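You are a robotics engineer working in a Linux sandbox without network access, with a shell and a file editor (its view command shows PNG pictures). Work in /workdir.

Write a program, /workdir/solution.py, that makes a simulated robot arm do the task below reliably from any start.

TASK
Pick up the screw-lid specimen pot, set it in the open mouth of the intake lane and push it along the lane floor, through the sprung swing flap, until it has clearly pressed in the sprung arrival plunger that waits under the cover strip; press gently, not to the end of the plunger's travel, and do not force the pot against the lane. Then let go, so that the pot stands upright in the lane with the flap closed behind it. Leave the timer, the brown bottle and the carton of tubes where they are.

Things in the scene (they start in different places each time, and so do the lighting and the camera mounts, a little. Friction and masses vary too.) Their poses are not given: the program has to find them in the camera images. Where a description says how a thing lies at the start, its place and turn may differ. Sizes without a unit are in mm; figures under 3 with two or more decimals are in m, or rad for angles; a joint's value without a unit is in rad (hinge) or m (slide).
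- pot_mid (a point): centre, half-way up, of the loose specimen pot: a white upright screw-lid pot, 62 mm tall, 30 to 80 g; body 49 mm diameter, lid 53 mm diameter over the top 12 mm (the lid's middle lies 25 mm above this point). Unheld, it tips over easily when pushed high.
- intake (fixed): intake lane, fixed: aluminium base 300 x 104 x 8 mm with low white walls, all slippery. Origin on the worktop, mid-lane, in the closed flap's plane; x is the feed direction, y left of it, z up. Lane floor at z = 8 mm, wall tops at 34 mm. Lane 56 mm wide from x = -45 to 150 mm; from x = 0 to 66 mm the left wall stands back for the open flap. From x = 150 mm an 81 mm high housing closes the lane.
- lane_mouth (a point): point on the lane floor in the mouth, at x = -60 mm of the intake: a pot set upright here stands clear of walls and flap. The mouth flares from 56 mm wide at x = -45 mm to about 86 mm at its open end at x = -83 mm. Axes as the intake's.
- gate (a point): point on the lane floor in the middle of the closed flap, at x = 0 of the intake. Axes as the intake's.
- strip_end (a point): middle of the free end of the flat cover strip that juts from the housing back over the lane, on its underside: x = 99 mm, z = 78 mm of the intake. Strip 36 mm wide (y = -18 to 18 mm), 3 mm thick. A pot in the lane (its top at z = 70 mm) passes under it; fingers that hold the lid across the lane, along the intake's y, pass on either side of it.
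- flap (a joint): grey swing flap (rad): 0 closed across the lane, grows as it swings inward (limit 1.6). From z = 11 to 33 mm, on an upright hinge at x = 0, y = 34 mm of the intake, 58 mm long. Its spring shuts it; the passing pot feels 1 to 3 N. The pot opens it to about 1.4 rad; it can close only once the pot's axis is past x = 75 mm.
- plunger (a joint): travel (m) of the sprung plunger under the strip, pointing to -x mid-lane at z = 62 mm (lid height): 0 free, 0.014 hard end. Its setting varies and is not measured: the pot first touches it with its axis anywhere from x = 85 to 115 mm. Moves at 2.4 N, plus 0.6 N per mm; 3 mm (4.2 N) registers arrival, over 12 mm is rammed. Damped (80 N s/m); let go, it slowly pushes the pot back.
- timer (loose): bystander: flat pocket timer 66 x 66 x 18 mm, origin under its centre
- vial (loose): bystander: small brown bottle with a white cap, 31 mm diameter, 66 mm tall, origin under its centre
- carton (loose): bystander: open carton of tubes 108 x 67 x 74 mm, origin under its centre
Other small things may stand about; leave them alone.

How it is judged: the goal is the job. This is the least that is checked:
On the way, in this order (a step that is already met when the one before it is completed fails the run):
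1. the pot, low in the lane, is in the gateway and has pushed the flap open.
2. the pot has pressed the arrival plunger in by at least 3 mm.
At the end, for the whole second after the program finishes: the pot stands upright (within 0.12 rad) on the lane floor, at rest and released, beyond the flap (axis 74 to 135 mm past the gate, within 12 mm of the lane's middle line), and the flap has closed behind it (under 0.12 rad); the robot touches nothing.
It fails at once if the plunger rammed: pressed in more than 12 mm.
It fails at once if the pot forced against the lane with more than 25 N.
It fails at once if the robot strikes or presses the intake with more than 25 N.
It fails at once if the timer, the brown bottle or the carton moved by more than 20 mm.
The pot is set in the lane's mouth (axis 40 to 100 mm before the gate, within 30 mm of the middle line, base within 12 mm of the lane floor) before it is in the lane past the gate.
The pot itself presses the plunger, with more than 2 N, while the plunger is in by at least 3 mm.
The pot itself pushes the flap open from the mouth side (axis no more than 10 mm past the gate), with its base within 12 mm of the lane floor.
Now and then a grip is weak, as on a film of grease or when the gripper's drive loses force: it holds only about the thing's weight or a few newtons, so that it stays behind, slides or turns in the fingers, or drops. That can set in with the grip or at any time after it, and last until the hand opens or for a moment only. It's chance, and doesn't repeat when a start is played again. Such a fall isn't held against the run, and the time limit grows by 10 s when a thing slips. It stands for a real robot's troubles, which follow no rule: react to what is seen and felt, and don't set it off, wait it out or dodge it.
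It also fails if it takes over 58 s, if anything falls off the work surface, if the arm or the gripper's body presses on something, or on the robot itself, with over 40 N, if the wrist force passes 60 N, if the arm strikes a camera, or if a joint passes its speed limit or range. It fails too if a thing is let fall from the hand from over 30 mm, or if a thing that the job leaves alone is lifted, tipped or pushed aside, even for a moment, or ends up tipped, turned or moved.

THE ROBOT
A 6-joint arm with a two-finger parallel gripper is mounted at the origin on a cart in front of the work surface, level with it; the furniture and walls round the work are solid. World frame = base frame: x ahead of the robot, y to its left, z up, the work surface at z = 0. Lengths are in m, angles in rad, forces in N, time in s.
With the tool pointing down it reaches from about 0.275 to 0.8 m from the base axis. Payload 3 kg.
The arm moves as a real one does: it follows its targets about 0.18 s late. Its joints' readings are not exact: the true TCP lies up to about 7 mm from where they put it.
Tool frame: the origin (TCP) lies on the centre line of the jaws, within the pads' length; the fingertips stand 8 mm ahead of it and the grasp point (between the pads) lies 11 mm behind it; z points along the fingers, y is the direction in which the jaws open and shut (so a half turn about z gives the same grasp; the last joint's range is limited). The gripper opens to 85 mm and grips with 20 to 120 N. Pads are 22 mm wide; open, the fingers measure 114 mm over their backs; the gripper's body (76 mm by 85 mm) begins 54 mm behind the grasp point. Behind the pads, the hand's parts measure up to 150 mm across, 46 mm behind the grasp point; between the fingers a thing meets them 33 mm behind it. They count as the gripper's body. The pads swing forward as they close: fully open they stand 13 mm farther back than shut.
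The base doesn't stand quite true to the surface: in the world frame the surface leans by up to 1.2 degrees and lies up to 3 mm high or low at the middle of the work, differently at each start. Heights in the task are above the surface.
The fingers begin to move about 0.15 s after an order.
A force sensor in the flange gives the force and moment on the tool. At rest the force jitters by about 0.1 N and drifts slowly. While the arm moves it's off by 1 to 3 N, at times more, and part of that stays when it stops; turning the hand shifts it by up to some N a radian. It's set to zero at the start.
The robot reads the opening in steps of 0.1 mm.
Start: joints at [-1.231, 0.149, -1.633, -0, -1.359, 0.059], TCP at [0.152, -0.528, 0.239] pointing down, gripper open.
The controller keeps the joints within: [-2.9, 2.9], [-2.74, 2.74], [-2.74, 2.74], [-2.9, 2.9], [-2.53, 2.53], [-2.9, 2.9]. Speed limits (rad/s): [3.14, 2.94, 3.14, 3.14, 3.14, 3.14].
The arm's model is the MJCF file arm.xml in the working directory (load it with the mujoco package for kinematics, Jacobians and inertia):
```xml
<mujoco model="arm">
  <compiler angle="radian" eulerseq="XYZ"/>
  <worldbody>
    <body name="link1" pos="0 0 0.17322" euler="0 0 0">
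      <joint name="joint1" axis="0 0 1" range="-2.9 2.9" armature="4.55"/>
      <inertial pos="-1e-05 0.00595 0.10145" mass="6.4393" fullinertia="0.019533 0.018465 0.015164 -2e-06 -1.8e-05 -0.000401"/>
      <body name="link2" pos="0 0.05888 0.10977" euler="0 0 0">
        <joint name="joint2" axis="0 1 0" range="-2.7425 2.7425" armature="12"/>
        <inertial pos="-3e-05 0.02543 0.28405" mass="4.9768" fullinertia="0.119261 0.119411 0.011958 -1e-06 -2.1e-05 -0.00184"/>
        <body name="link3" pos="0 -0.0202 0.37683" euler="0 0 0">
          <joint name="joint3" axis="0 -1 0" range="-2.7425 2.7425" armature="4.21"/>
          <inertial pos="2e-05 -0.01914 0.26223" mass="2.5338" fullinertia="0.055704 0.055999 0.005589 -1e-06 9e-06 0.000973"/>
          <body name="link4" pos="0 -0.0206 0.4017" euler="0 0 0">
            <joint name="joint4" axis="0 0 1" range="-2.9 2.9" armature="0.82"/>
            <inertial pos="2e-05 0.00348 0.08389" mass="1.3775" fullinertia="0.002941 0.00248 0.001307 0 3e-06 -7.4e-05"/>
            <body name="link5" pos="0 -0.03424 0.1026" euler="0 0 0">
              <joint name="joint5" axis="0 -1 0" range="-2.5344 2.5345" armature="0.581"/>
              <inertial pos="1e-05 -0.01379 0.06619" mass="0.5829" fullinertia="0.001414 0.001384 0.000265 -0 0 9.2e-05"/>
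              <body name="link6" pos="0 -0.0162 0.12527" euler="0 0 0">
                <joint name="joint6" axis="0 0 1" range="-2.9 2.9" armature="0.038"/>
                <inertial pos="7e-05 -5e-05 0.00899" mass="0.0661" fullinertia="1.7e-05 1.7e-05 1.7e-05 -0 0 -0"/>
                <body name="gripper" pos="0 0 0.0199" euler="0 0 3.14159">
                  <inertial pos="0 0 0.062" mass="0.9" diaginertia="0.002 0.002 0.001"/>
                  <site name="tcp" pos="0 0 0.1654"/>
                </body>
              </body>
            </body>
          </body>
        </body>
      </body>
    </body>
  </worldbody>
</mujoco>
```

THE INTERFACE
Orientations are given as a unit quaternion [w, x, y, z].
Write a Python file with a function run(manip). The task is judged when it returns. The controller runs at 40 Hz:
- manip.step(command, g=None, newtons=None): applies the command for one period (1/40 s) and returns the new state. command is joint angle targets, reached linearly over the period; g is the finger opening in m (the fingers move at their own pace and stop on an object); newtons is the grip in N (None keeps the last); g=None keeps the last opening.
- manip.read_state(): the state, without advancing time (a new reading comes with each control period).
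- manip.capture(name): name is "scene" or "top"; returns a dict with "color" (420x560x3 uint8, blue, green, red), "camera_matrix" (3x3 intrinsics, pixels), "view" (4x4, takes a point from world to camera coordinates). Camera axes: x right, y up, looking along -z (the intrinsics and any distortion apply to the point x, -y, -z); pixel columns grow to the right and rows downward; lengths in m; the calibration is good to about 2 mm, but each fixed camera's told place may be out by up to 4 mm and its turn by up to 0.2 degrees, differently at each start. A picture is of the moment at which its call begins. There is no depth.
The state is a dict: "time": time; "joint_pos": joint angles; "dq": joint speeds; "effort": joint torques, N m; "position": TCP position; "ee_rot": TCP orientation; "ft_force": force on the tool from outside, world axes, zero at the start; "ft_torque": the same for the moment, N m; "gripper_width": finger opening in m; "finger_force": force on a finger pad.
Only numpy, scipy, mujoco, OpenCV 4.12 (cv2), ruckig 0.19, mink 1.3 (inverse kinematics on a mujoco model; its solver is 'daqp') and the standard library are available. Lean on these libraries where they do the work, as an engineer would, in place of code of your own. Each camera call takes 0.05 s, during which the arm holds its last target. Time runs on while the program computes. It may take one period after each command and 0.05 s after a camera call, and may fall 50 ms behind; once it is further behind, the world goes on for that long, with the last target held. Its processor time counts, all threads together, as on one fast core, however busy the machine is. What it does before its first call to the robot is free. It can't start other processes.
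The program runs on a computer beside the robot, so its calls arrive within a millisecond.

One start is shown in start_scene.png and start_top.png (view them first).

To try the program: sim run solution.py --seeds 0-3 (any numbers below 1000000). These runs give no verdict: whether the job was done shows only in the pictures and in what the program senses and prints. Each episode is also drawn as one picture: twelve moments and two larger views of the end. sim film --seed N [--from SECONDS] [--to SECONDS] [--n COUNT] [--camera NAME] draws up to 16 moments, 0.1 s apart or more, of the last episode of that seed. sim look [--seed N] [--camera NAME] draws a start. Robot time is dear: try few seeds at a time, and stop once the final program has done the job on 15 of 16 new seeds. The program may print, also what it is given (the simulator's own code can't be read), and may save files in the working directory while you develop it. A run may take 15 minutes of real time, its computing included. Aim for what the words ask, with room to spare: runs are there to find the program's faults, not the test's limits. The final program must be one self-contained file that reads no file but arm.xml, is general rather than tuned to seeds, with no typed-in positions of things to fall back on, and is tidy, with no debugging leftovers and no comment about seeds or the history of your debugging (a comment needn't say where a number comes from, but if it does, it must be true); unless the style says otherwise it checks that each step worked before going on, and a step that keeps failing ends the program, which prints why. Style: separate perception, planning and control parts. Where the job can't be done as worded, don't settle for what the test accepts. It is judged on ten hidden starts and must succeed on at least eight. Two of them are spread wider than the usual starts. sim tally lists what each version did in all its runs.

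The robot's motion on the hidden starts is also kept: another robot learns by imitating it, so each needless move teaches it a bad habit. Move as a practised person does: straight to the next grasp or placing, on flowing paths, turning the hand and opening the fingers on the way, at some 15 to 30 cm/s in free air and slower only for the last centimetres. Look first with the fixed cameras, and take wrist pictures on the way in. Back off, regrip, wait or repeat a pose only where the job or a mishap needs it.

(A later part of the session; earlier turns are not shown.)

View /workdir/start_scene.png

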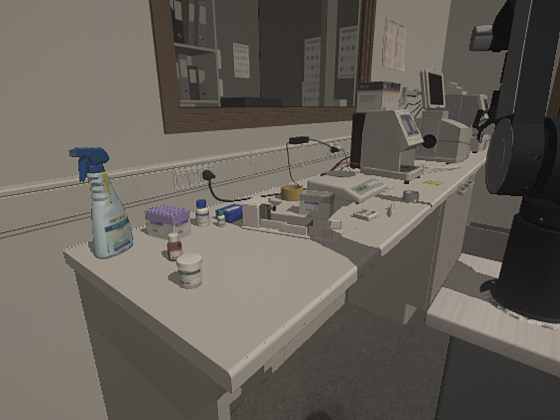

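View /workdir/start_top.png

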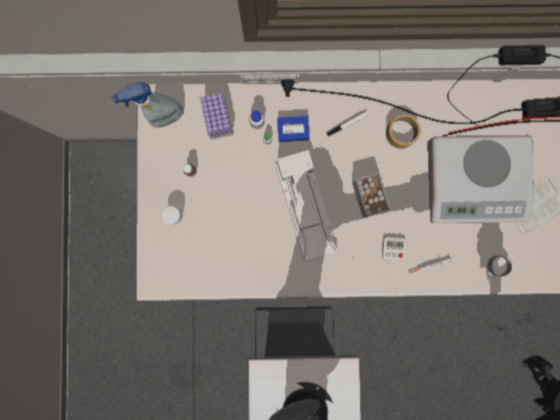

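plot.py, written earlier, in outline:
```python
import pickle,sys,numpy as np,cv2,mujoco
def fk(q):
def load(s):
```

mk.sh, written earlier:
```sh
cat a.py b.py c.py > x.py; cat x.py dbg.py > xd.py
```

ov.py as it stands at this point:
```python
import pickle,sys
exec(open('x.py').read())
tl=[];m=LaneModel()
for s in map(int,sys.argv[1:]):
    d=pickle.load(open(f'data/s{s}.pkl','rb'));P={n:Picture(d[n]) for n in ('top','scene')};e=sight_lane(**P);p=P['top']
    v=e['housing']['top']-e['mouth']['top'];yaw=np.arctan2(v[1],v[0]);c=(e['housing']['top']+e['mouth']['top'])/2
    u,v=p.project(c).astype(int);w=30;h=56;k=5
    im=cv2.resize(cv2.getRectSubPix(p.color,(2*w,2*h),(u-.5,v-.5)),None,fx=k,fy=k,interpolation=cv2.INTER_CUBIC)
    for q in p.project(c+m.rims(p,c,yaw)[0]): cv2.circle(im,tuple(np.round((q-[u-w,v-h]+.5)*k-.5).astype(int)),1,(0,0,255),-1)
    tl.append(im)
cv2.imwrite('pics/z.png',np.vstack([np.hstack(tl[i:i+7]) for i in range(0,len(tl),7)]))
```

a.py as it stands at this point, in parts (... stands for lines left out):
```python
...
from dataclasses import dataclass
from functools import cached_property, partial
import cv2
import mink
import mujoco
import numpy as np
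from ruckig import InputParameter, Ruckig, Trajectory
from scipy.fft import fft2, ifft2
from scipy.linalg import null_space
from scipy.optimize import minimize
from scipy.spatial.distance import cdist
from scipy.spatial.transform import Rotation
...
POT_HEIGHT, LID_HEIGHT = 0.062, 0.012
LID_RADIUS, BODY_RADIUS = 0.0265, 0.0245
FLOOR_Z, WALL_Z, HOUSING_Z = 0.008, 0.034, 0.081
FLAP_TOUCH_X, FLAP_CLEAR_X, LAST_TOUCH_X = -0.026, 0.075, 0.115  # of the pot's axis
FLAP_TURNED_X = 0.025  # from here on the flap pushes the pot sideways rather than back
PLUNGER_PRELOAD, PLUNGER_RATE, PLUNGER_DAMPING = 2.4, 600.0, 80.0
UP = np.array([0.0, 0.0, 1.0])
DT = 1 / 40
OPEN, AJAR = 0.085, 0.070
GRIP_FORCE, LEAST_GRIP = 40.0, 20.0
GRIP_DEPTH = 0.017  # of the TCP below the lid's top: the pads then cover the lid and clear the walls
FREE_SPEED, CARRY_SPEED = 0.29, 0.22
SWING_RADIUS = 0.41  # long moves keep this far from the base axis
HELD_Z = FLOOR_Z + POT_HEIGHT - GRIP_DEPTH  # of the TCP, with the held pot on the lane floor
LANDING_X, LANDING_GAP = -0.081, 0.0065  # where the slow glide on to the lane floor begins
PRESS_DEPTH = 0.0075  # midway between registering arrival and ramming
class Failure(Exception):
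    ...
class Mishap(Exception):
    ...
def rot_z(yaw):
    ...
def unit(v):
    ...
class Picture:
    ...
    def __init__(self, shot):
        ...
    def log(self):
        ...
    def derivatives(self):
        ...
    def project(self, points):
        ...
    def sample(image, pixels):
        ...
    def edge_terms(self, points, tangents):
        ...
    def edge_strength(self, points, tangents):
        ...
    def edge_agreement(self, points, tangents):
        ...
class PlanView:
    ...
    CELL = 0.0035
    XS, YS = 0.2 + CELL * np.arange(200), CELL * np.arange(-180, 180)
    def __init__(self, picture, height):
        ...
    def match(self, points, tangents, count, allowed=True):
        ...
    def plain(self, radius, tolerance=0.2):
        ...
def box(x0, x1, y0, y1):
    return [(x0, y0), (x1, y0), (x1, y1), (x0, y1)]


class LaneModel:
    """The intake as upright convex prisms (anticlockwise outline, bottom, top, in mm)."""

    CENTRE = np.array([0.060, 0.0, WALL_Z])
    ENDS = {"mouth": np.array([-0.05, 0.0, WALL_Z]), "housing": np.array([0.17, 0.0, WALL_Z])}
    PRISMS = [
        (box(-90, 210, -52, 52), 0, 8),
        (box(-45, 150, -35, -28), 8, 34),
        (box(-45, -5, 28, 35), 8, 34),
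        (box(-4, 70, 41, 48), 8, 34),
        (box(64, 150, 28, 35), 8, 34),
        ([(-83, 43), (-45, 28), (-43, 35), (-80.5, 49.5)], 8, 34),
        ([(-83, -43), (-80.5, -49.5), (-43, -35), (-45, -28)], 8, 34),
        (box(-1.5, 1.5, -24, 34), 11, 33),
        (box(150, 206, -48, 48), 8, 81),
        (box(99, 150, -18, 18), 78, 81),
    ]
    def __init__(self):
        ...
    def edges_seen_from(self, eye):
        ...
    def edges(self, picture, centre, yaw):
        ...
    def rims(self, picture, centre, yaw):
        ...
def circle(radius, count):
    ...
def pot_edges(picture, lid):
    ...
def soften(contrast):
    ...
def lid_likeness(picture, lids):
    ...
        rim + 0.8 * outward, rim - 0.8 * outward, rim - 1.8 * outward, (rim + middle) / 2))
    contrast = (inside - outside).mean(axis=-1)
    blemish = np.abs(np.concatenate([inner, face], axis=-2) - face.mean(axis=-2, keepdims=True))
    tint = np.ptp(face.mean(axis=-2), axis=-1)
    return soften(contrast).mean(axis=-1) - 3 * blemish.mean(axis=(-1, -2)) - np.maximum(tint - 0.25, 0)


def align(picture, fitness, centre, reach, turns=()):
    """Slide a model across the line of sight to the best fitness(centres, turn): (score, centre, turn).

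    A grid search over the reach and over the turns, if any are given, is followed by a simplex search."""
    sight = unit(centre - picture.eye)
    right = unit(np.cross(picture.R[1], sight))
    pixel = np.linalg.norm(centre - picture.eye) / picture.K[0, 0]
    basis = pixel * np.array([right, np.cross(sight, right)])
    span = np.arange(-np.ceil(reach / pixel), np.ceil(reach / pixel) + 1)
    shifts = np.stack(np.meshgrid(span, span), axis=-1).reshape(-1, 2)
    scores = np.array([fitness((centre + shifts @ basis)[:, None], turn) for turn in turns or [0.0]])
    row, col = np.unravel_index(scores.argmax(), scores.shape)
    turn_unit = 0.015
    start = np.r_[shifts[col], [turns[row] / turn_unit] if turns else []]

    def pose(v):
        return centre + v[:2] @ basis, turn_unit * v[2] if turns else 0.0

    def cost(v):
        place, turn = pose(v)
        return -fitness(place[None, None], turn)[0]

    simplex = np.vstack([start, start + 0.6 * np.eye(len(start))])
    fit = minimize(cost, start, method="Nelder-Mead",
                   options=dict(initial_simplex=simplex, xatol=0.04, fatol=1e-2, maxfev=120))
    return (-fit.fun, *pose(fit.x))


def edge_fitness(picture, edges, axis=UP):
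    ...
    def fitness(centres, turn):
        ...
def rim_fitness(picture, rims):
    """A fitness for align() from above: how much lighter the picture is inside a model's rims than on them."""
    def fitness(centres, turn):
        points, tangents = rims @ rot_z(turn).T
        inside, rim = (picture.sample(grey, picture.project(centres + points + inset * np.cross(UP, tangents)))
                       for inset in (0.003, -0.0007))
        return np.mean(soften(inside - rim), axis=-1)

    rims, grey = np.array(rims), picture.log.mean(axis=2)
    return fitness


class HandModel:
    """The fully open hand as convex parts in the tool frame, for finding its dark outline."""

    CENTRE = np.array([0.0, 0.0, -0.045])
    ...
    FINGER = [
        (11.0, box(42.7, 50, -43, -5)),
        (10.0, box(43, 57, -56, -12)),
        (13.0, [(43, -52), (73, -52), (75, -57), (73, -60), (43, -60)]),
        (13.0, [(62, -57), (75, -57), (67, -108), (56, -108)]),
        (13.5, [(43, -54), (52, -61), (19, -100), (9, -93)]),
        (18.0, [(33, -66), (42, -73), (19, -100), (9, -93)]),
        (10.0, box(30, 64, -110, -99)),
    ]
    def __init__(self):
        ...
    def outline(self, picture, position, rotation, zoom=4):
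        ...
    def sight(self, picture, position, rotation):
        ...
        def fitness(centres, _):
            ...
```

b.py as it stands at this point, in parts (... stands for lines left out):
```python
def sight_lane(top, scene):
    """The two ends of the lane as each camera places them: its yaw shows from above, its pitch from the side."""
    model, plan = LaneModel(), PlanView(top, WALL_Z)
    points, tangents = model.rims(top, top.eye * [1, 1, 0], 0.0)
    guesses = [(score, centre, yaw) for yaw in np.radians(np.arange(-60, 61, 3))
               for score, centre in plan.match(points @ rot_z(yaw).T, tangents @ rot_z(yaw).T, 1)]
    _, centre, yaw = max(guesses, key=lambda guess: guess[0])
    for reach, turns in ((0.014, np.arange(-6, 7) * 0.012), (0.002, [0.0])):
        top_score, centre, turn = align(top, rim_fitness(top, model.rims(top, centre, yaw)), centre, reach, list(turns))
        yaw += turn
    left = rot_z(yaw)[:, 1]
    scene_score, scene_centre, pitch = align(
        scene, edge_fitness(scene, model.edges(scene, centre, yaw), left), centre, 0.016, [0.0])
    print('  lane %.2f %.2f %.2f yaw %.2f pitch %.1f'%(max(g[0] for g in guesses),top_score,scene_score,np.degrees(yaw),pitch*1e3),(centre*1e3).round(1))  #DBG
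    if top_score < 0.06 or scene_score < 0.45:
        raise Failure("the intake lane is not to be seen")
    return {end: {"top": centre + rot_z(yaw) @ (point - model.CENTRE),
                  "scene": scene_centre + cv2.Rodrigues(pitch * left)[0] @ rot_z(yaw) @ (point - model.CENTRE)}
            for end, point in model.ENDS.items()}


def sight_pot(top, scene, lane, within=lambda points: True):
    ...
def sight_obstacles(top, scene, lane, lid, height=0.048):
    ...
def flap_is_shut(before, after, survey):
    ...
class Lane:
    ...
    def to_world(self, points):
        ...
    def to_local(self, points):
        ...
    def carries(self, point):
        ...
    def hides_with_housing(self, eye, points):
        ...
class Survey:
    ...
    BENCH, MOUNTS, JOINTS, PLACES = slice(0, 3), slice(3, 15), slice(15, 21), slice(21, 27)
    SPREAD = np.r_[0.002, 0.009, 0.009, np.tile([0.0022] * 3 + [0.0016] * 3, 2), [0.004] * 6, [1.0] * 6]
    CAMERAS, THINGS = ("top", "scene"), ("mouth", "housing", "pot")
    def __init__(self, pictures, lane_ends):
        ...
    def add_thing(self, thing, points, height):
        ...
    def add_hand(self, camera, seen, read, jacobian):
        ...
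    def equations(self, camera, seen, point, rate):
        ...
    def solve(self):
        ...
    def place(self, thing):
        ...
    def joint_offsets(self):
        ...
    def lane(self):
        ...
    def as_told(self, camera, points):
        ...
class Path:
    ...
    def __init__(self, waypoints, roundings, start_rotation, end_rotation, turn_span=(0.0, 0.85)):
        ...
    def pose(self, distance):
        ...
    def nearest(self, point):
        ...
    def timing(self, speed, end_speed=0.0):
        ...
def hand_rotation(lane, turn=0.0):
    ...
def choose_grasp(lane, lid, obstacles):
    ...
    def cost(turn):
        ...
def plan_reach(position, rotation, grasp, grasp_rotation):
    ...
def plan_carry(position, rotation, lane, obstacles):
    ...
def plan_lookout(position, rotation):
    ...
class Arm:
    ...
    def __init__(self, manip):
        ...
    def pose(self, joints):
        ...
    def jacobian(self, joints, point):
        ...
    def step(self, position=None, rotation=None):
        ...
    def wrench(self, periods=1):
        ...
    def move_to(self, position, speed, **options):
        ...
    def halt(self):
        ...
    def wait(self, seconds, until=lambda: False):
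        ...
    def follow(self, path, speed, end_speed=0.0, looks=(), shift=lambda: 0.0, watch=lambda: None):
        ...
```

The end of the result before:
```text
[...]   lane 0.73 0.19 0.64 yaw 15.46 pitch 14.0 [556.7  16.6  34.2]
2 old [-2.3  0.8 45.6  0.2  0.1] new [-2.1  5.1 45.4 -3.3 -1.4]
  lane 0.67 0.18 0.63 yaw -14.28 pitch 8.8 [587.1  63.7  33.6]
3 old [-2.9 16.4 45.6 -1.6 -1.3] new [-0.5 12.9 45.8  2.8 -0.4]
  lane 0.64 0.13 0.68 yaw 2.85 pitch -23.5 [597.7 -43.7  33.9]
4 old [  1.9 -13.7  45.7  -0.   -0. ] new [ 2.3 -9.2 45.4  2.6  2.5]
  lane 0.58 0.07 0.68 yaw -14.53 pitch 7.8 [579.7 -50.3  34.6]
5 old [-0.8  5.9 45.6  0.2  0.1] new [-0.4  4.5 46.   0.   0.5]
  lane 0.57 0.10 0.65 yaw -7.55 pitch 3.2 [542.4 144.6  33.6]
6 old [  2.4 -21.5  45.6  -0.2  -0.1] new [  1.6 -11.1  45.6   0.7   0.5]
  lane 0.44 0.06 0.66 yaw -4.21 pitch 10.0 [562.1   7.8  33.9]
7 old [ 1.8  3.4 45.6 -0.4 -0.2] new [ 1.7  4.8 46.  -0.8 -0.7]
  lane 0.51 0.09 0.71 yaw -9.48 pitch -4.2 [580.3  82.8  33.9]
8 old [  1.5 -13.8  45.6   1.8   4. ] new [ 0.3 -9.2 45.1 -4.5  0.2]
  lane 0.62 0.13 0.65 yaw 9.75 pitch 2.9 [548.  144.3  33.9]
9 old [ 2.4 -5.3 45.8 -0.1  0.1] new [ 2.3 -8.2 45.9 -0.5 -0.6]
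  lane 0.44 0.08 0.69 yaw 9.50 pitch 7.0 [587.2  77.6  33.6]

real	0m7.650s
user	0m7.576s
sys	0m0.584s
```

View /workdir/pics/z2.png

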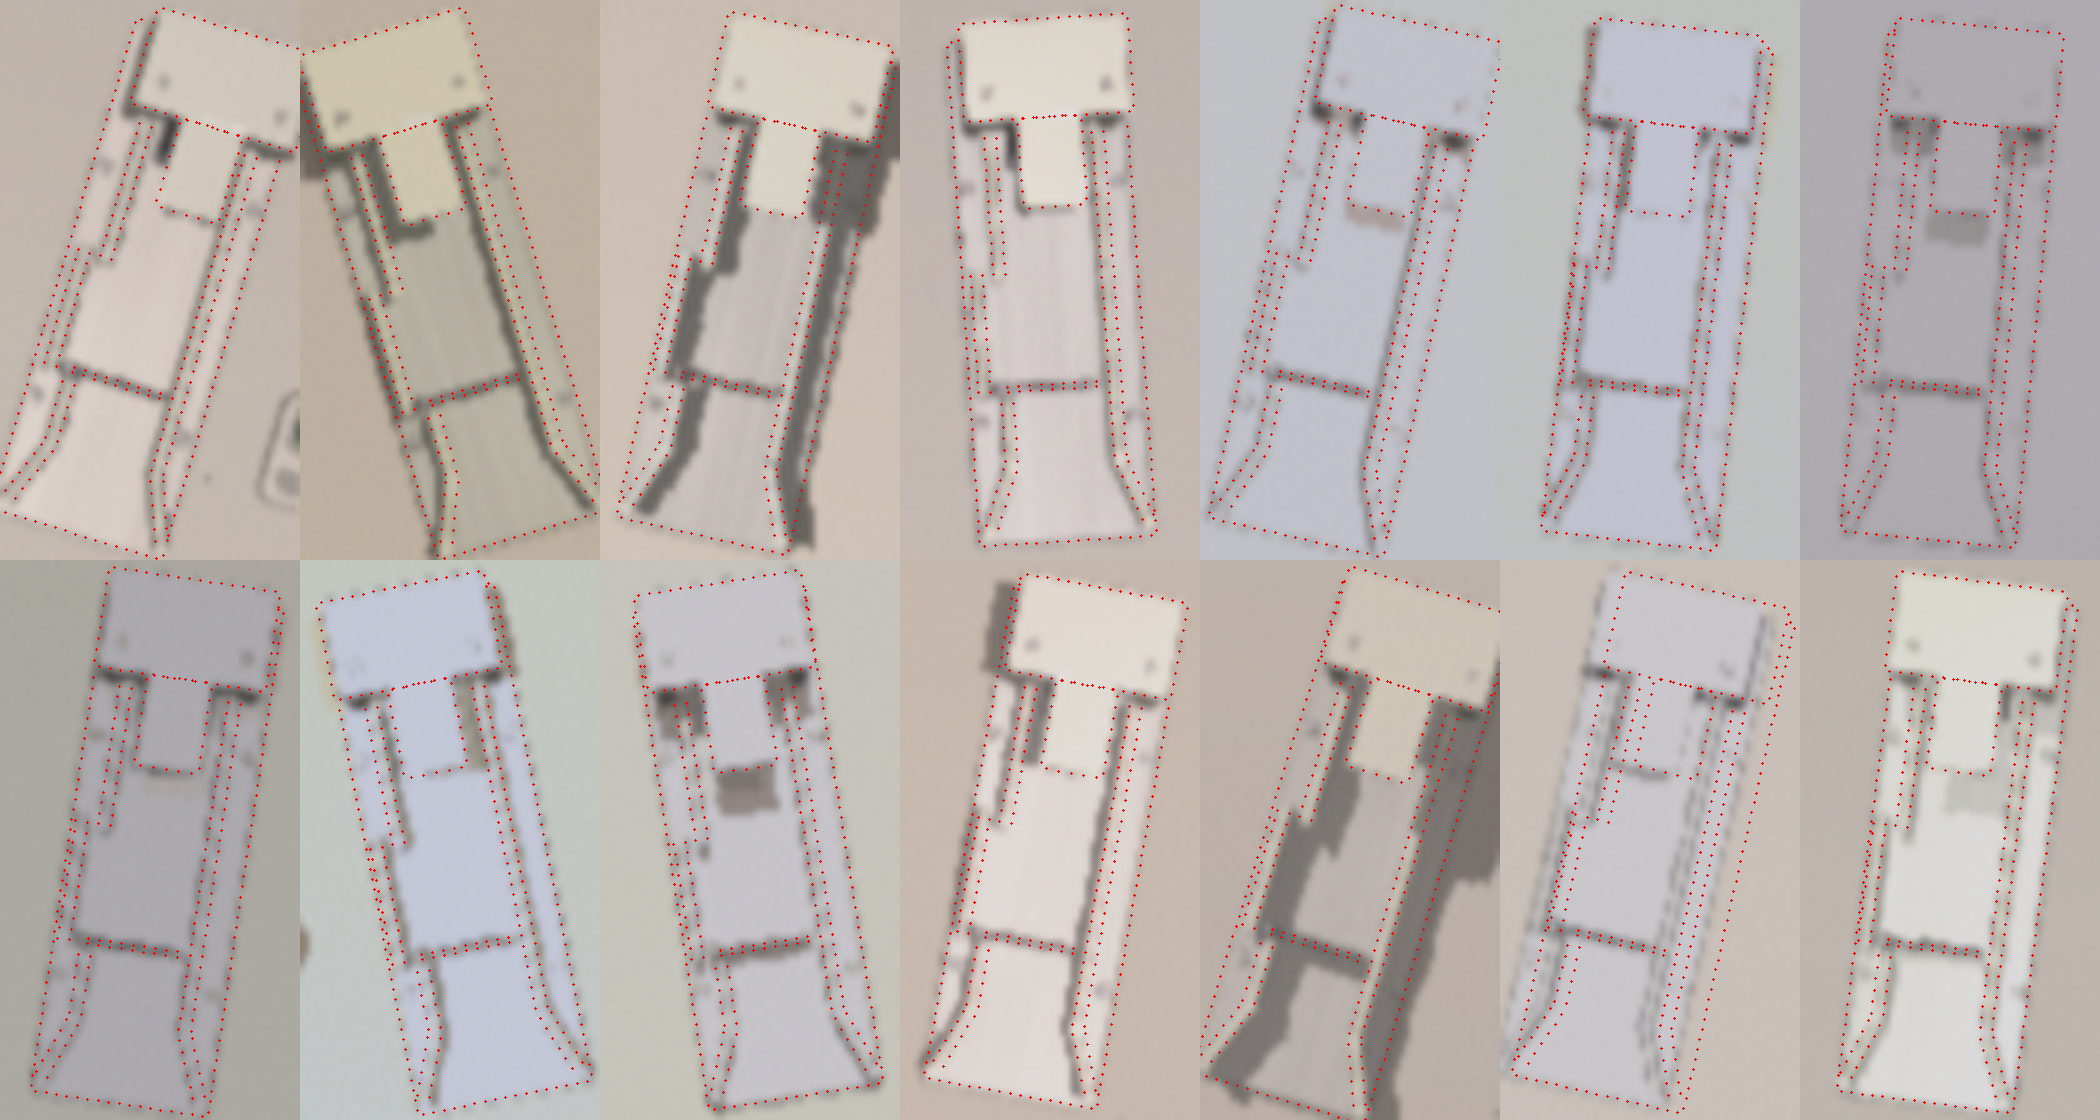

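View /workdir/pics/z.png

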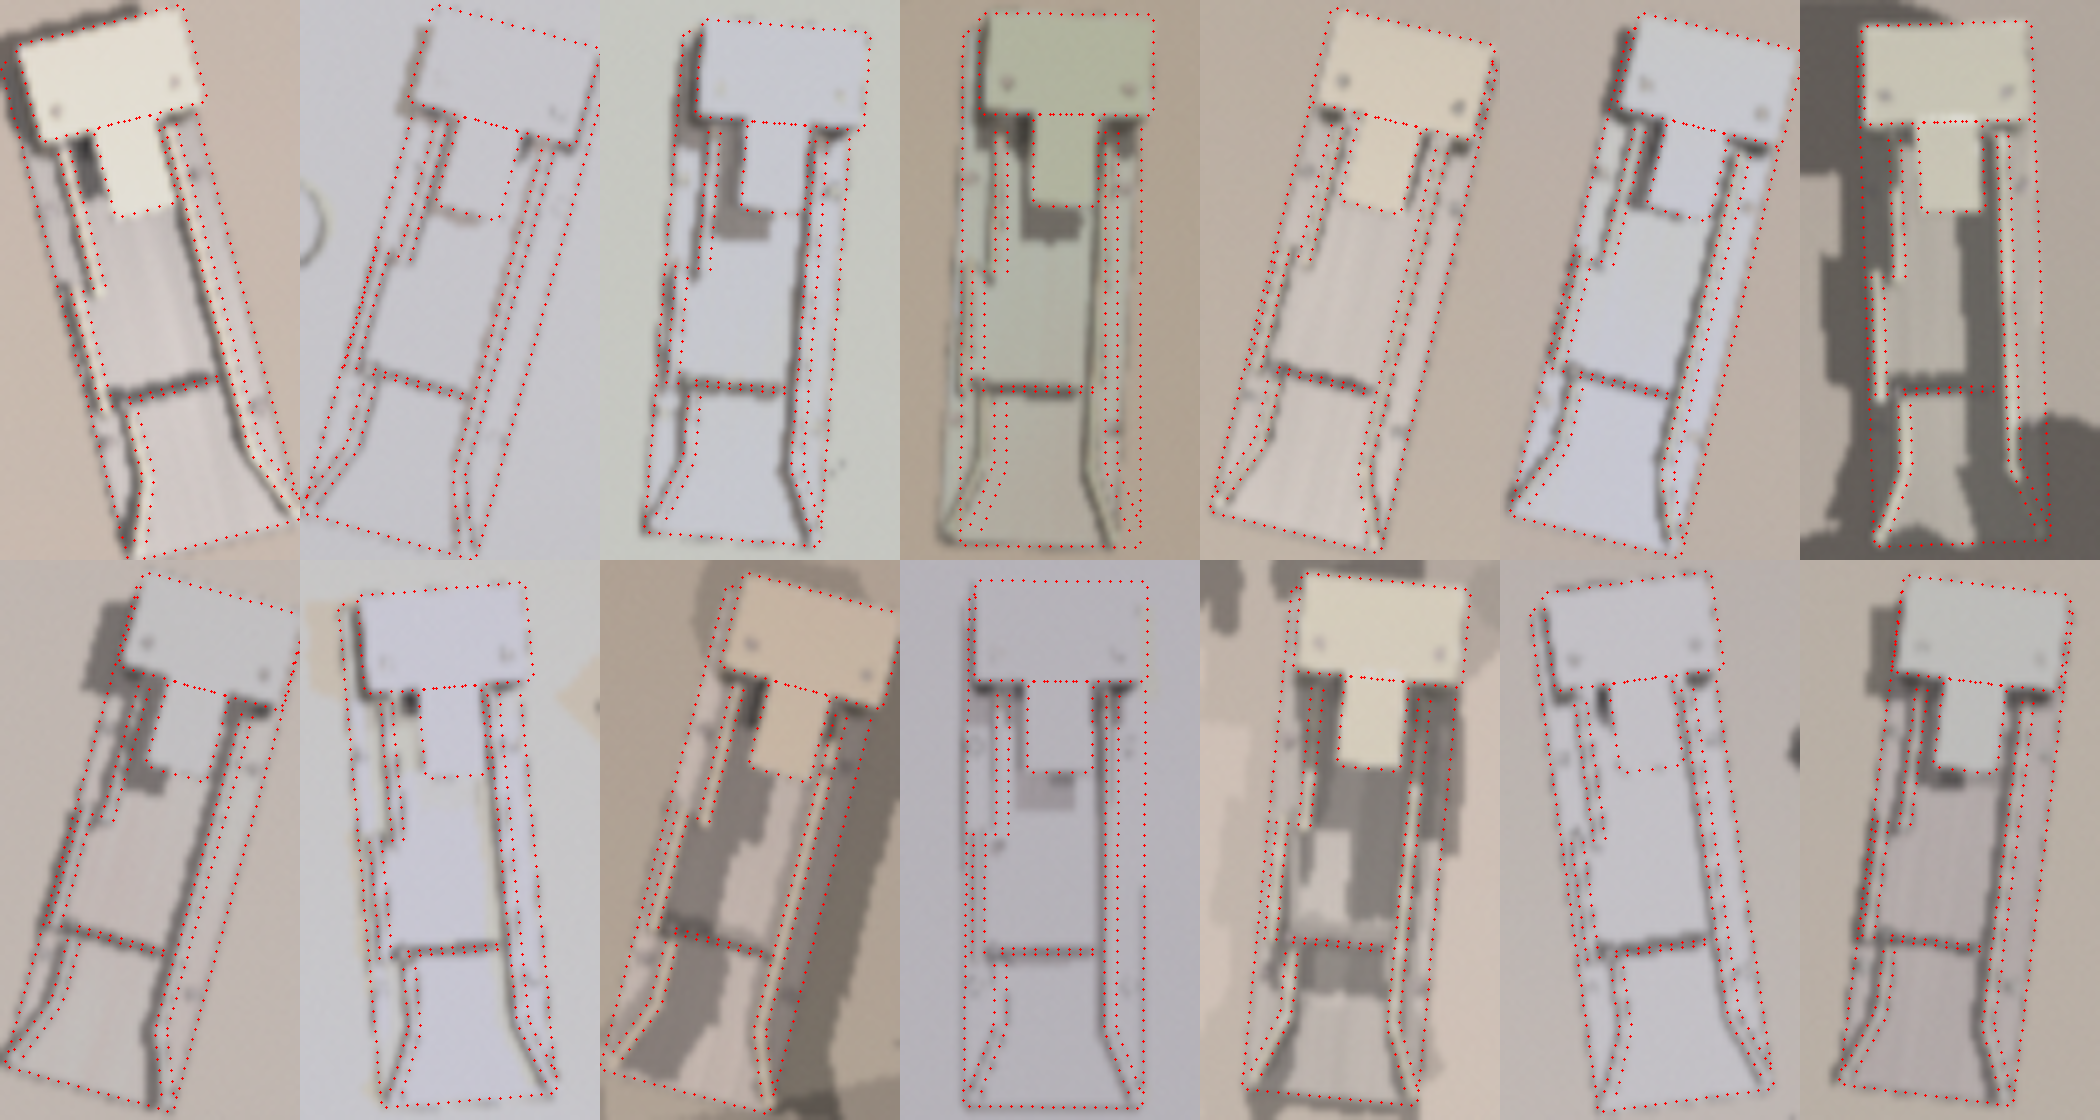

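```bash
cd /workdir; cat > tl.py <<'E'
import pickle,sys,time
exec(open('x.py').read())
np.set_printoptions(precision=1,suppress=True,linewidth=200)
model=LaneModel()
for s in range(28):
    d=pickle.load(open(f'data/s{s}.pkl','rb'));top=Picture(d['top']);plan=PlanView(top,WALL_Z)
    points, tangents = model.rims(top, top.eye * [1, 1, 0], 0.0)
    g=[(score, centre, yaw) for yaw in np.radians(np.arange(-60, 61, 3)) for score, centre in plan.match(points @ rot_z(yaw).T, tangents @ rot_z(yaw).T, 1)]
    g.sort(key=lambda x:-x[0]);_,c0,y0=g[0]
    f=rim_fitness(top,model.rims(top,c0,y0))
    sc,c,t=align(top,f,c0,.028,list(np.arange(-14,15)*.01));y=y0+t
    r=model.rims(top,c,y);f=rim_fitness(top,r);fe=edge_fitness(top,r)
    sc,c,t=align(top,f,c,.002,[0.])
    s2,c2,t2=align(top,lambda c,t:f(c,t)+.7*fe(c,t),c,.002,[0.])
    print(s,'%.3f'%sc,'guess err',(c0-c)@rot_z(y)*1e3,'%.1f'%np.degrees(y0-y),'yaw %.2f'%np.degrees(y+t),'| mix',(c2-c)@rot_z(y)*1e3,'%.2f'%np.degrees(t2-t),['%.2f'%x[0] for x in g[:3]])
E
python tl.py
```

```text
0 0.141 guess err [7.2 1.4 0.4] -1.2 yaw -16.80 | mix [-0.4  0.  -0. ] 0.03 ['0.58', '0.55', '0.54']
1 0.187 guess err [ 1.2  4.3 -0.2] -0.5 yaw 15.47 | mix [-0.8  1.1 -0.1] -0.18 ['0.73', '0.70', '0.66']
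2 0.182 guess err [ 5.9 -2.9  0.4] 2.3 yaw -14.32 | mix [ 0.4 -0.8 -0. ] 0.22 ['0.67', '0.65', '0.64']
3 0.132 guess err [4.9 4.9 0.1] -2.9 yaw 2.85 | mix [ 0.1  0.5 -0. ] 0.04 ['0.64', '0.61', '0.56']
4 0.072 guess err [-6.2  3.3 -0.6] -0.4 yaw -14.62 | mix [-0.   0.5 -0. ] -0.02 ['0.58', '0.55', '0.53']
5 0.102 guess err [4.  3.  0.4] 1.5 yaw -7.57 | mix [-0.   0.1  0. ] 0.05 ['0.57', '0.56', '0.55']
6 0.063 guess err [5.  6.6 0.1] -1.8 yaw -4.21 | mix [-0.6  0.2 -0. ] -0.06 ['0.44', '0.44', '0.39']
7 0.093 guess err [1.  1.4 0.1] 0.5 yaw -9.48 | mix [-0.6  0.2 -0. ] 0.10 ['0.51', '0.49', '0.49']
8 0.125 guess err [ 4.7 -5.1  0.1] -0.8 yaw 9.75 | mix [-0.1 -0.4 -0. ] 0.10 ['0.62', '0.60', '0.56']
9 0.078 guess err [5.7 5.6 0.4] -0.5 yaw 9.49 | mix [-0.2  0.1 -0. ] -0.04 ['0.44', '0.43', '0.42']
10 0.191 guess err [4.1 4.3 0.1] -0.1 yaw -12.00 | mix [ 0.3  0.6 -0. ] -0.15 ['0.72', '0.70', '0.67']
11 0.169 guess err [ 4.  -2.3  0.2] 1.4 yaw -16.44 | mix [-0.1 -0.8 -0. ] 0.28 ['0.67', '0.63', '0.60']
12 0.070 guess err [ 2.6 10.4  0.7] -0.6 yaw -11.58 | mix [0.1 2.6 0.1] 0.91 ['0.59', '0.59', '0.55']
13 0.137 guess err [ 2.4 -1.6 -0. ] 2.4 yaw -8.42 | mix [ 0.  -0.4 -0. ] 0.08 ['0.60', '0.59', '0.53']
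14 0.198 guess err [ 2.4  2.  -0.1] -0.7 yaw 12.75 | mix [ 0.5  0.9 -0.1] -0.39 ['0.71', '0.71', '0.63']
15 0.097 guess err [ 3.3 -1.1 -0.1] 0.6 yaw -15.60 | mix [-0.1  0.   0. ] 0.03 ['0.60', '0.59', '0.58']
16 0.132 guess err [ 2.7  6.  -0.6] -1.0 yaw -5.02 | mix [-0.3  0.8 -0.1] -0.07 ['0.64', '0.62', '0.59']
17 0.094 guess err [ 7.8  8.9 -0.2] -4.4 yaw -1.70 | mix [ 0.   5.4 -0.6] -2.97 ['0.64', '0.61', '0.59']
18 0.121 guess err [ 6.3 -2.8  0.6] 2.3 yaw -14.20 | mix [-0.  -0.5 -0. ] -0.18 ['0.61', '0.61', '0.56']
19 0.171 guess err [3.3 4.9 0.2] 0.1 yaw -15.01 | mix [ 0.1  1.  -0. ] -0.28 ['0.71', '0.69', '0.66']
20 0.233 guess err [3.1 4.3 0.1] -1.0 yaw 0.93 | mix [-0.1  0.6 -0. ] -0.18 ['0.72', '0.65', '0.65']
21 0.159 guess err [3.2 4.3 0.1] -1.0 yaw -14.00 | mix [-0.6  0.2 -0. ] -0.01 ['0.66', '0.62', '0.62']
22 0.108 guess err [ 2.1  5.8 -0.7] -2.3 yaw 5.34 | mix [-0.1  0.4 -0.1] -0.10 ['0.59', '0.57', '0.54']
23 0.216 guess err [2.9 0.  0.2] -1.5 yaw -13.55 | mix [-0.5  0.6 -0.1] -0.03 ['0.63', '0.62', '0.57']
24 0.090 guess err [-6.3  5.9 -0.4] 0.5 yaw -0.49 | mix [-0.2  1.4 -0. ] 0.31 ['0.59', '0.57', '0.53']
25 0.176 guess err [ 4.7 -4.8  0.6] -1.5 yaw -4.54 | mix [-0.4 -0.1 -0. ] 0.20 ['0.63', '0.61', '0.60']
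26 0.102 guess err [ 3.5  4.  -0.1] -1.3 yaw 7.33 | mix [ 0.4  0.3 -0. ] -0.07 ['0.58', '0.54', '0.53']
27 0.172 guess err [3.5 5.2 0.3] -0.2 yaw -5.81 | mix [-0.2  0.4 -0. ] -0.07 ['0.65', '0.63', '0.59']
```

```bash
cd /workdir; cat > tl2.py <<'E'
import pickle,sys,time
exec(open('x.py').read())
model=LaneModel();rows=[]
for s,c,y in ((12,(.5419,.1268,.034),-11.4),(17,(.5981,-.0961,.034),-1.64),(8,(.548,.1443,.034),9.75),(6,(.5621,.0078,.034),-4.2)):
    d=pickle.load(open(f'data/s{s}.pkl','rb'));top=Picture(d['top']);c=np.array(c);y=np.radians(y)
    r=model.rims(top,c,y);ims=[]
    top2=Picture(d['top']);top2.log=np.log(top2.color.astype(np.float32)+20)
    for f in (rim_fitness(top,r),rim_fitness(top2,r),edge_fitness(top,r)):
        ys=np.arange(-.02,.0201,.0005);T=np.arange(-.1,.101,.0025)
        S=np.array([np.max([f((c+np.outer(ys,rot_z(y)[:,1])+dx*rot_z(y)[:,0])[:,None],t) for dx in np.arange(-.006,.0061,.002)],0) for t in T])
        i,j=np.unravel_index(S.argmax(),S.shape);print(s,S.max().round(3),np.degrees(T[i]).round(1),(ys[j]*1e3).round(1))
        ims.append(cv2.applyColorMap(cv2.resize(np.uint8(255*(S-S.min())/np.ptp(S)),None,fx=4,fy=4,interpolation=0),cv2.COLORMAP_JET))
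    rows.append(np.hstack(ims))
cv2.imwrite('pics/z.png',np.vstack(rows))
E
python tl2.py
```

View /workdir/pics/z.png

```text
12 0.078 0.3 11.5
12 0.127 0.3 11.5
12 0.48 0.3 11.5
17 0.109 -3.0 5.0
17 0.154 -3.0 5.0
17 0.551 -3.0 6.5
8 0.125 0.0 0.0
8 0.169 0.0 -0.5
8 0.517 0.4 -7.0
6 0.063 0.0 0.0
6 0.101 0.0 0.0
6 0.417 -0.1 0.5
```

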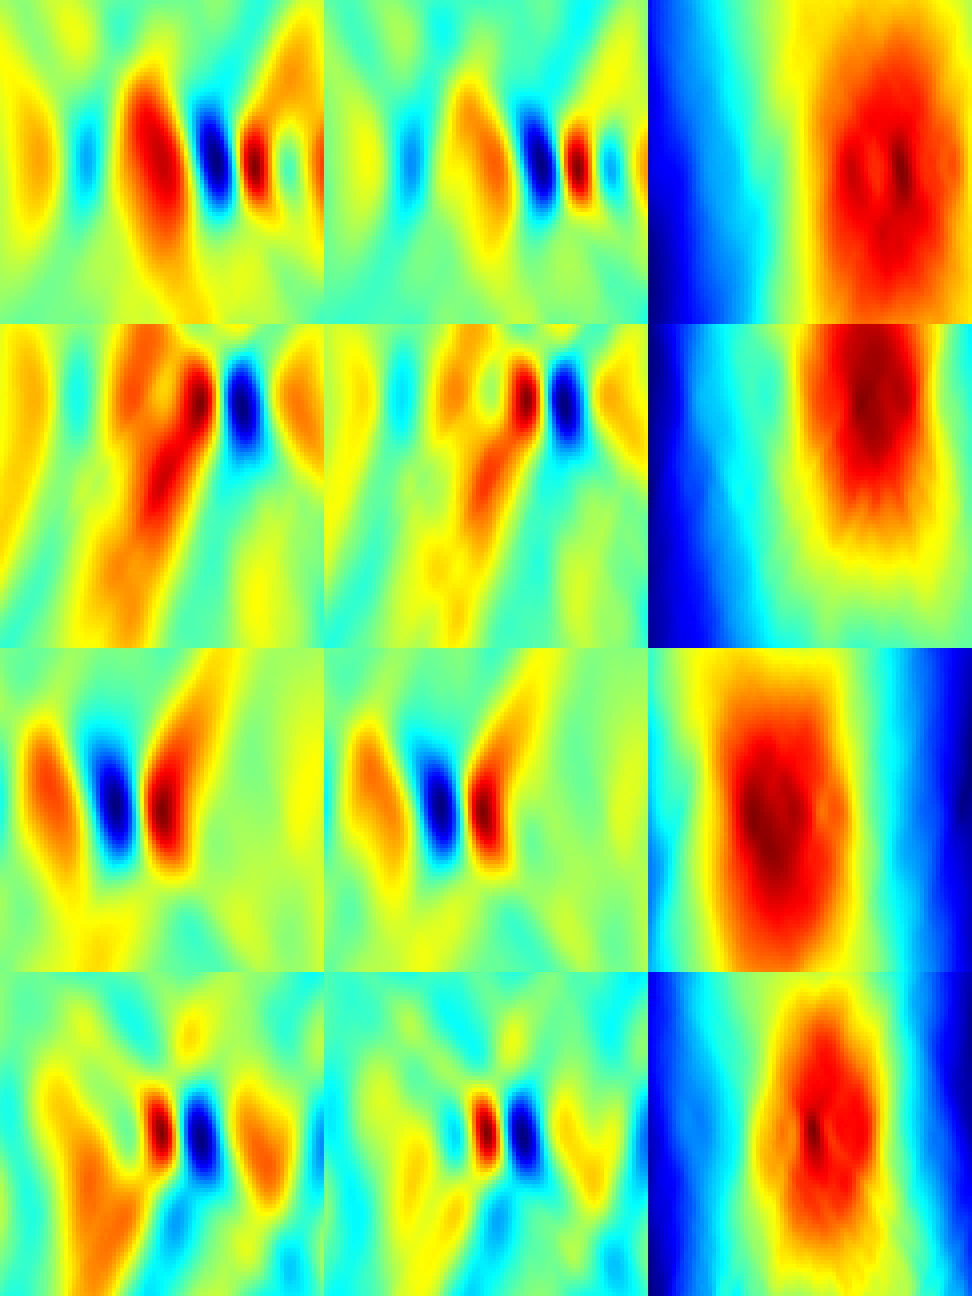

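```bash
cd /workdir; python - <<'E'
a=open('a.py').read()
a=a.replace("def align(picture, fitness, centre, reach, turns=()):","def align(picture, fitness, centre, reach, turns=(), grid=1.0):")
a=a.replace("    span = np.arange(-np.ceil(reach / pixel), np.ceil(reach / pixel) + 1)\n","    count = np.ceil(reach / pixel / grid)\n    span = grid * np.arange(-count, count + 1)\n")
a=a.replace("start + 0.6 * np.eye","start + 0.6 * grid * np.eye")
a=a.replace("A grid search over the reach and over the turns, if any are given, is followed by a simplex search.","A search over the reach (in steps of grid pixels) and over the turns, if any, starts a simplex search.")
a=a.replace("picture.log.mean(axis=2)\n    return fitness","np.log(picture.color.mean(axis=2, dtype=np.float32) + 20.0)\n    return fitness")
a=a.replace("box(64, 150, 28, 35)","box(62, 150, 28, 35)")
open('a.py','w').write(a)
b=open('b.py').read()
i=b.index("    for reach, turns in"); j=b.index("    left = rot_z(yaw)")
b=b[:i]+'''    # Edge strength peaks broadly and brings the model near; the rims' contrast peaks sharply.
    for fitness, turn_step, grid in ((edge_fitness, 0.02, 1.5), (rim_fitness, 0.01, 0.45)):
        top_score, centre, turn = align(top, fitness(top, model.rims(top, centre, yaw)), centre, 0.010,
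                                        [turn_step * i for i in range(-3, 4)], grid)
        yaw += turn
'''+b[j:]
b=b.replace("top_score < 0.06","top_score < 0.04")
open('b.py','w').write(b)
E
sh mk.sh; time python ov.py $(seq 0 13); cp pics/z.png pics/z2.png; python ov.py $(seq 14 27); python - <<'E'
from plot import *
np.set_printoptions(precision=2,suppress=True,linewidth=200)
d,L=load(7)
for i in range(len(L['t'])):
    if 5.2<L['t'][i]<5.95: print('%.3f'%L['t'][i],L['p'][i],L['f'][i],L['m'][i],'%.2f %.1f'%(L['w'][i],L['ff'][i]))
E
```

View /workdir/pics/z2.png

```text
  lane 0.58 0.21 0.66 yaw -16.77 pitch -10.1 [ 549.8 -111.2   33.6]
  lane 0.73 0.23 0.64 yaw 15.46 pitch 13.9 [556.6  17.   34.1]
  lane 0.67 0.24 0.63 yaw -14.24 pitch 8.4 [586.9  63.4  33.6]
  lane 0.64 0.18 0.68 yaw 2.79 pitch -23.4 [597.7 -43.3  33.5]
  lane 0.57 0.11 0.68 yaw -14.62 pitch 14.7 [579.8 -49.8  34.6]
  lane 0.57 0.16 0.65 yaw -7.56 pitch 4.8 [542.1 144.7  33.6]
  lane 0.44 0.10 0.66 yaw -4.18 pitch 9.9 [561.8   8.   33.8]
  lane 0.51 0.14 0.71 yaw -9.51 pitch -5.5 [580.3  82.9  33.9]
  lane 0.62 0.17 0.66 yaw 9.81 pitch 2.2 [548.  143.9  33.9]
  lane 0.44 0.12 0.69 yaw 9.47 pitch 5.4 [587.2  77.7  33.6]
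  lane 0.72 0.23 0.63 yaw -12.00 pitch 1.3 [552.3  14.5  33.9]
  lane 0.67 0.21 0.62 yaw -16.34 pitch -5.1 [532.8  59.1  33.8]
  lane 0.59 0.13 0.71 yaw -11.14 pitch -13.7 [544.  138.1  33.9]
  lane 0.60 0.19 0.68 yaw -8.33 pitch 9.4 [579.3 134.6  34. ]
  lane 0.71 0.25 0.62 yaw 12.62 pitch 11.8 [576.1 -79.   34.1]
  lane 0.60 0.16 0.66 yaw -15.56 pitch 2.6 [515.5 138.5  34.1]
  lane 0.64 0.18 0.70 yaw -5.10 pitch -0.6 [539.8 -96.3  34.5]
  lane 0.64 0.15 0.65 yaw -4.71 pitch 1.3 [598.3 -91.   33.7]
  lane 0.61 0.16 0.70 yaw -14.38 pitch -13.2 [590.   66.8  33.4]
  lane 0.71 0.20 0.67 yaw -15.19 pitch -2.6 [566.9 -24.4  33.8]
  lane 0.72 0.27 0.58 yaw 0.88 pitch -18.6 [585.9  66.1  33.9]
  lane 0.66 0.21 0.68 yaw -14.08 pitch 13.6 [584.3  49.4  33.8]
  lane 0.58 0.16 0.66 yaw 5.20 pitch 20.8 [ 541.2 -107.3   34.7]
  lane 0.63 0.26 0.63 yaw -13.50 pitch 0.2 [550.4 -55.4  33.7]
  lane 0.59 0.12 0.70 yaw 0.04 pitch -19.3 [549.1   9.2  34.2]
  lane 0.63 0.23 0.63 yaw -4.51 pitch 10.7 [591.1   8.6  33.4]
  lane 0.57 0.15 0.68 yaw 7.23 pitch 0.9 [592.6 -60.2  34.4]
  lane 0.65 0.23 0.68 yaw -6.00 pitch -15.7 [535.5  62.1  33.7]
5.208 [-129.38  328.93   45.71] [-2.44  0.88  0.5 ] [-0.    0.05  0.04] 62.23 0.0
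5.233 [-129.4   328.91   45.66] [-2.54  0.89  0.58] [0.01 0.05 0.03] 58.56 0.0
5.258 [-129.42  328.88   45.6 ] [-2.43  0.86  0.81] [0.02 0.03 0.04] 54.89 0.0
5.283 [-129.41  328.91   45.64] [-3.82 -0.99 10.37] [-0.21  0.29  0.03] 51.75 20.5
5.308 [-129.38  328.93   45.67] [-2.78  1.29 11.6 ] [0.1  0.08 0.03] 51.75 20.8
5.333 [-129.38  328.94   45.67] [-2.9   1.09 10.66] [0.08 0.06 0.03] 51.75 20.7
5.358 [-129.37  328.94   45.67] [-2.94  1.33 10.29] [0.11 0.09 0.04] 51.75 20.7
5.383 [-129.38  328.95   45.67] [-2.84  1.24 10.25] [0.09 0.07 0.03] 51.75 20.7
5.408 [-129.37  328.95   45.68] [-2.7   1.3  10.29] [0.08 0.09 0.02] 51.75 20.7
5.433 [-129.36  328.95   45.69] [-2.72  1.32 10.34] [0.09 0.07 0.02] 51.75 20.7
5.458 [-129.42  328.91   45.61] [-1.8   1.98  1.4 ] [ 0.11 -0.01  0.03] 51.75 21.3
5.483 [-129.47  328.83   45.49] [-2.77  0.53 -0.79] [-0.01  0.06  0.02] 51.75 21.3
5.508 [-129.43  328.88   45.57] [-2.51  1.34  0.79] [0.04 0.04 0.04] 51.75 21.3
5.533 [-129.46  328.82   45.49] [-2.91  0.65 -0.24] [0.   0.07 0.04] 52.01 11.4
5.558 [-129.44  328.87   45.56] [-2.66  1.14  0.2 ] [0.02 0.04 0.03] 52.27 5.6
5.583 [-129.46  328.85   45.52] [-3.01  0.78 -0.13] [-0.    0.07  0.04] 52.40 1.9
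5.608 [-129.53  328.72   45.57] [-2.14  1.79 -0.63] [0.08 0.03 0.04] 52.40 1.9
5.633 [-129.93  328.15   45.94] [-2.26  1.32 -1.87] [0.06 0.02 0.03] 52.53 1.3
5.658 [-130.54  327.24   47.14] [-1.95  1.33 -1.99] [0.06 0.   0.02] 52.53 1.3
5.683 [-131.37  326.05   49.18] [-1.68  0.62 -2.5 ] [0.05 0.04 0.04] 52.53 1.4
5.708 [-132.21  324.84   52.15] [-2.37  0.19 -2.53] [0.   0.06 0.03] 52.53 1.3
5.733 [-132.85  323.99   56.14] [-2.92  0.76 -1.16] [-0.01  0.07  0.02] 52.53 1.1
5.758 [-133.19  323.62   60.94] [-3.29  0.42 -1.36] [0.02 0.07 0.03] 52.53 0.5
5.783 [-133.27  323.63   66.33] [-3.49  0.23 -0.19] [0.03 0.06 0.02] 52.40 0.2
5.808 [-133.25  323.77   72.02] [-2.95  0.39 -0.34] [0.03 0.03 0.02] 51.09 0.0
5.833 [-133.32  323.81   77.83] [-3.07  0.24  0.39] [0.07 0.03 0.03] 47.82 0.0
5.858 [-133.51  323.48   83.51] [-3.63  2.18  1.42] [0.09 0.08 0.04] 44.02 0.0
5.883 [-133.3   322.78   89.23] [-3.09  1.14 -0.39] [0.03 0.1  0.03] 40.09 0.0
5.908 [-132.63  321.89   95.1 ] [-3.25  1.81  0.43] [0.09 0.07 0.02] 36.16 0.0
5.933 [-131.88  320.69  100.29] [-2.19 -1.72  0.11] [-0.09  0.    0.04] 32.23 0.0

real	0m10.858s
user	0m10.234s
sys	0m1.130s
```

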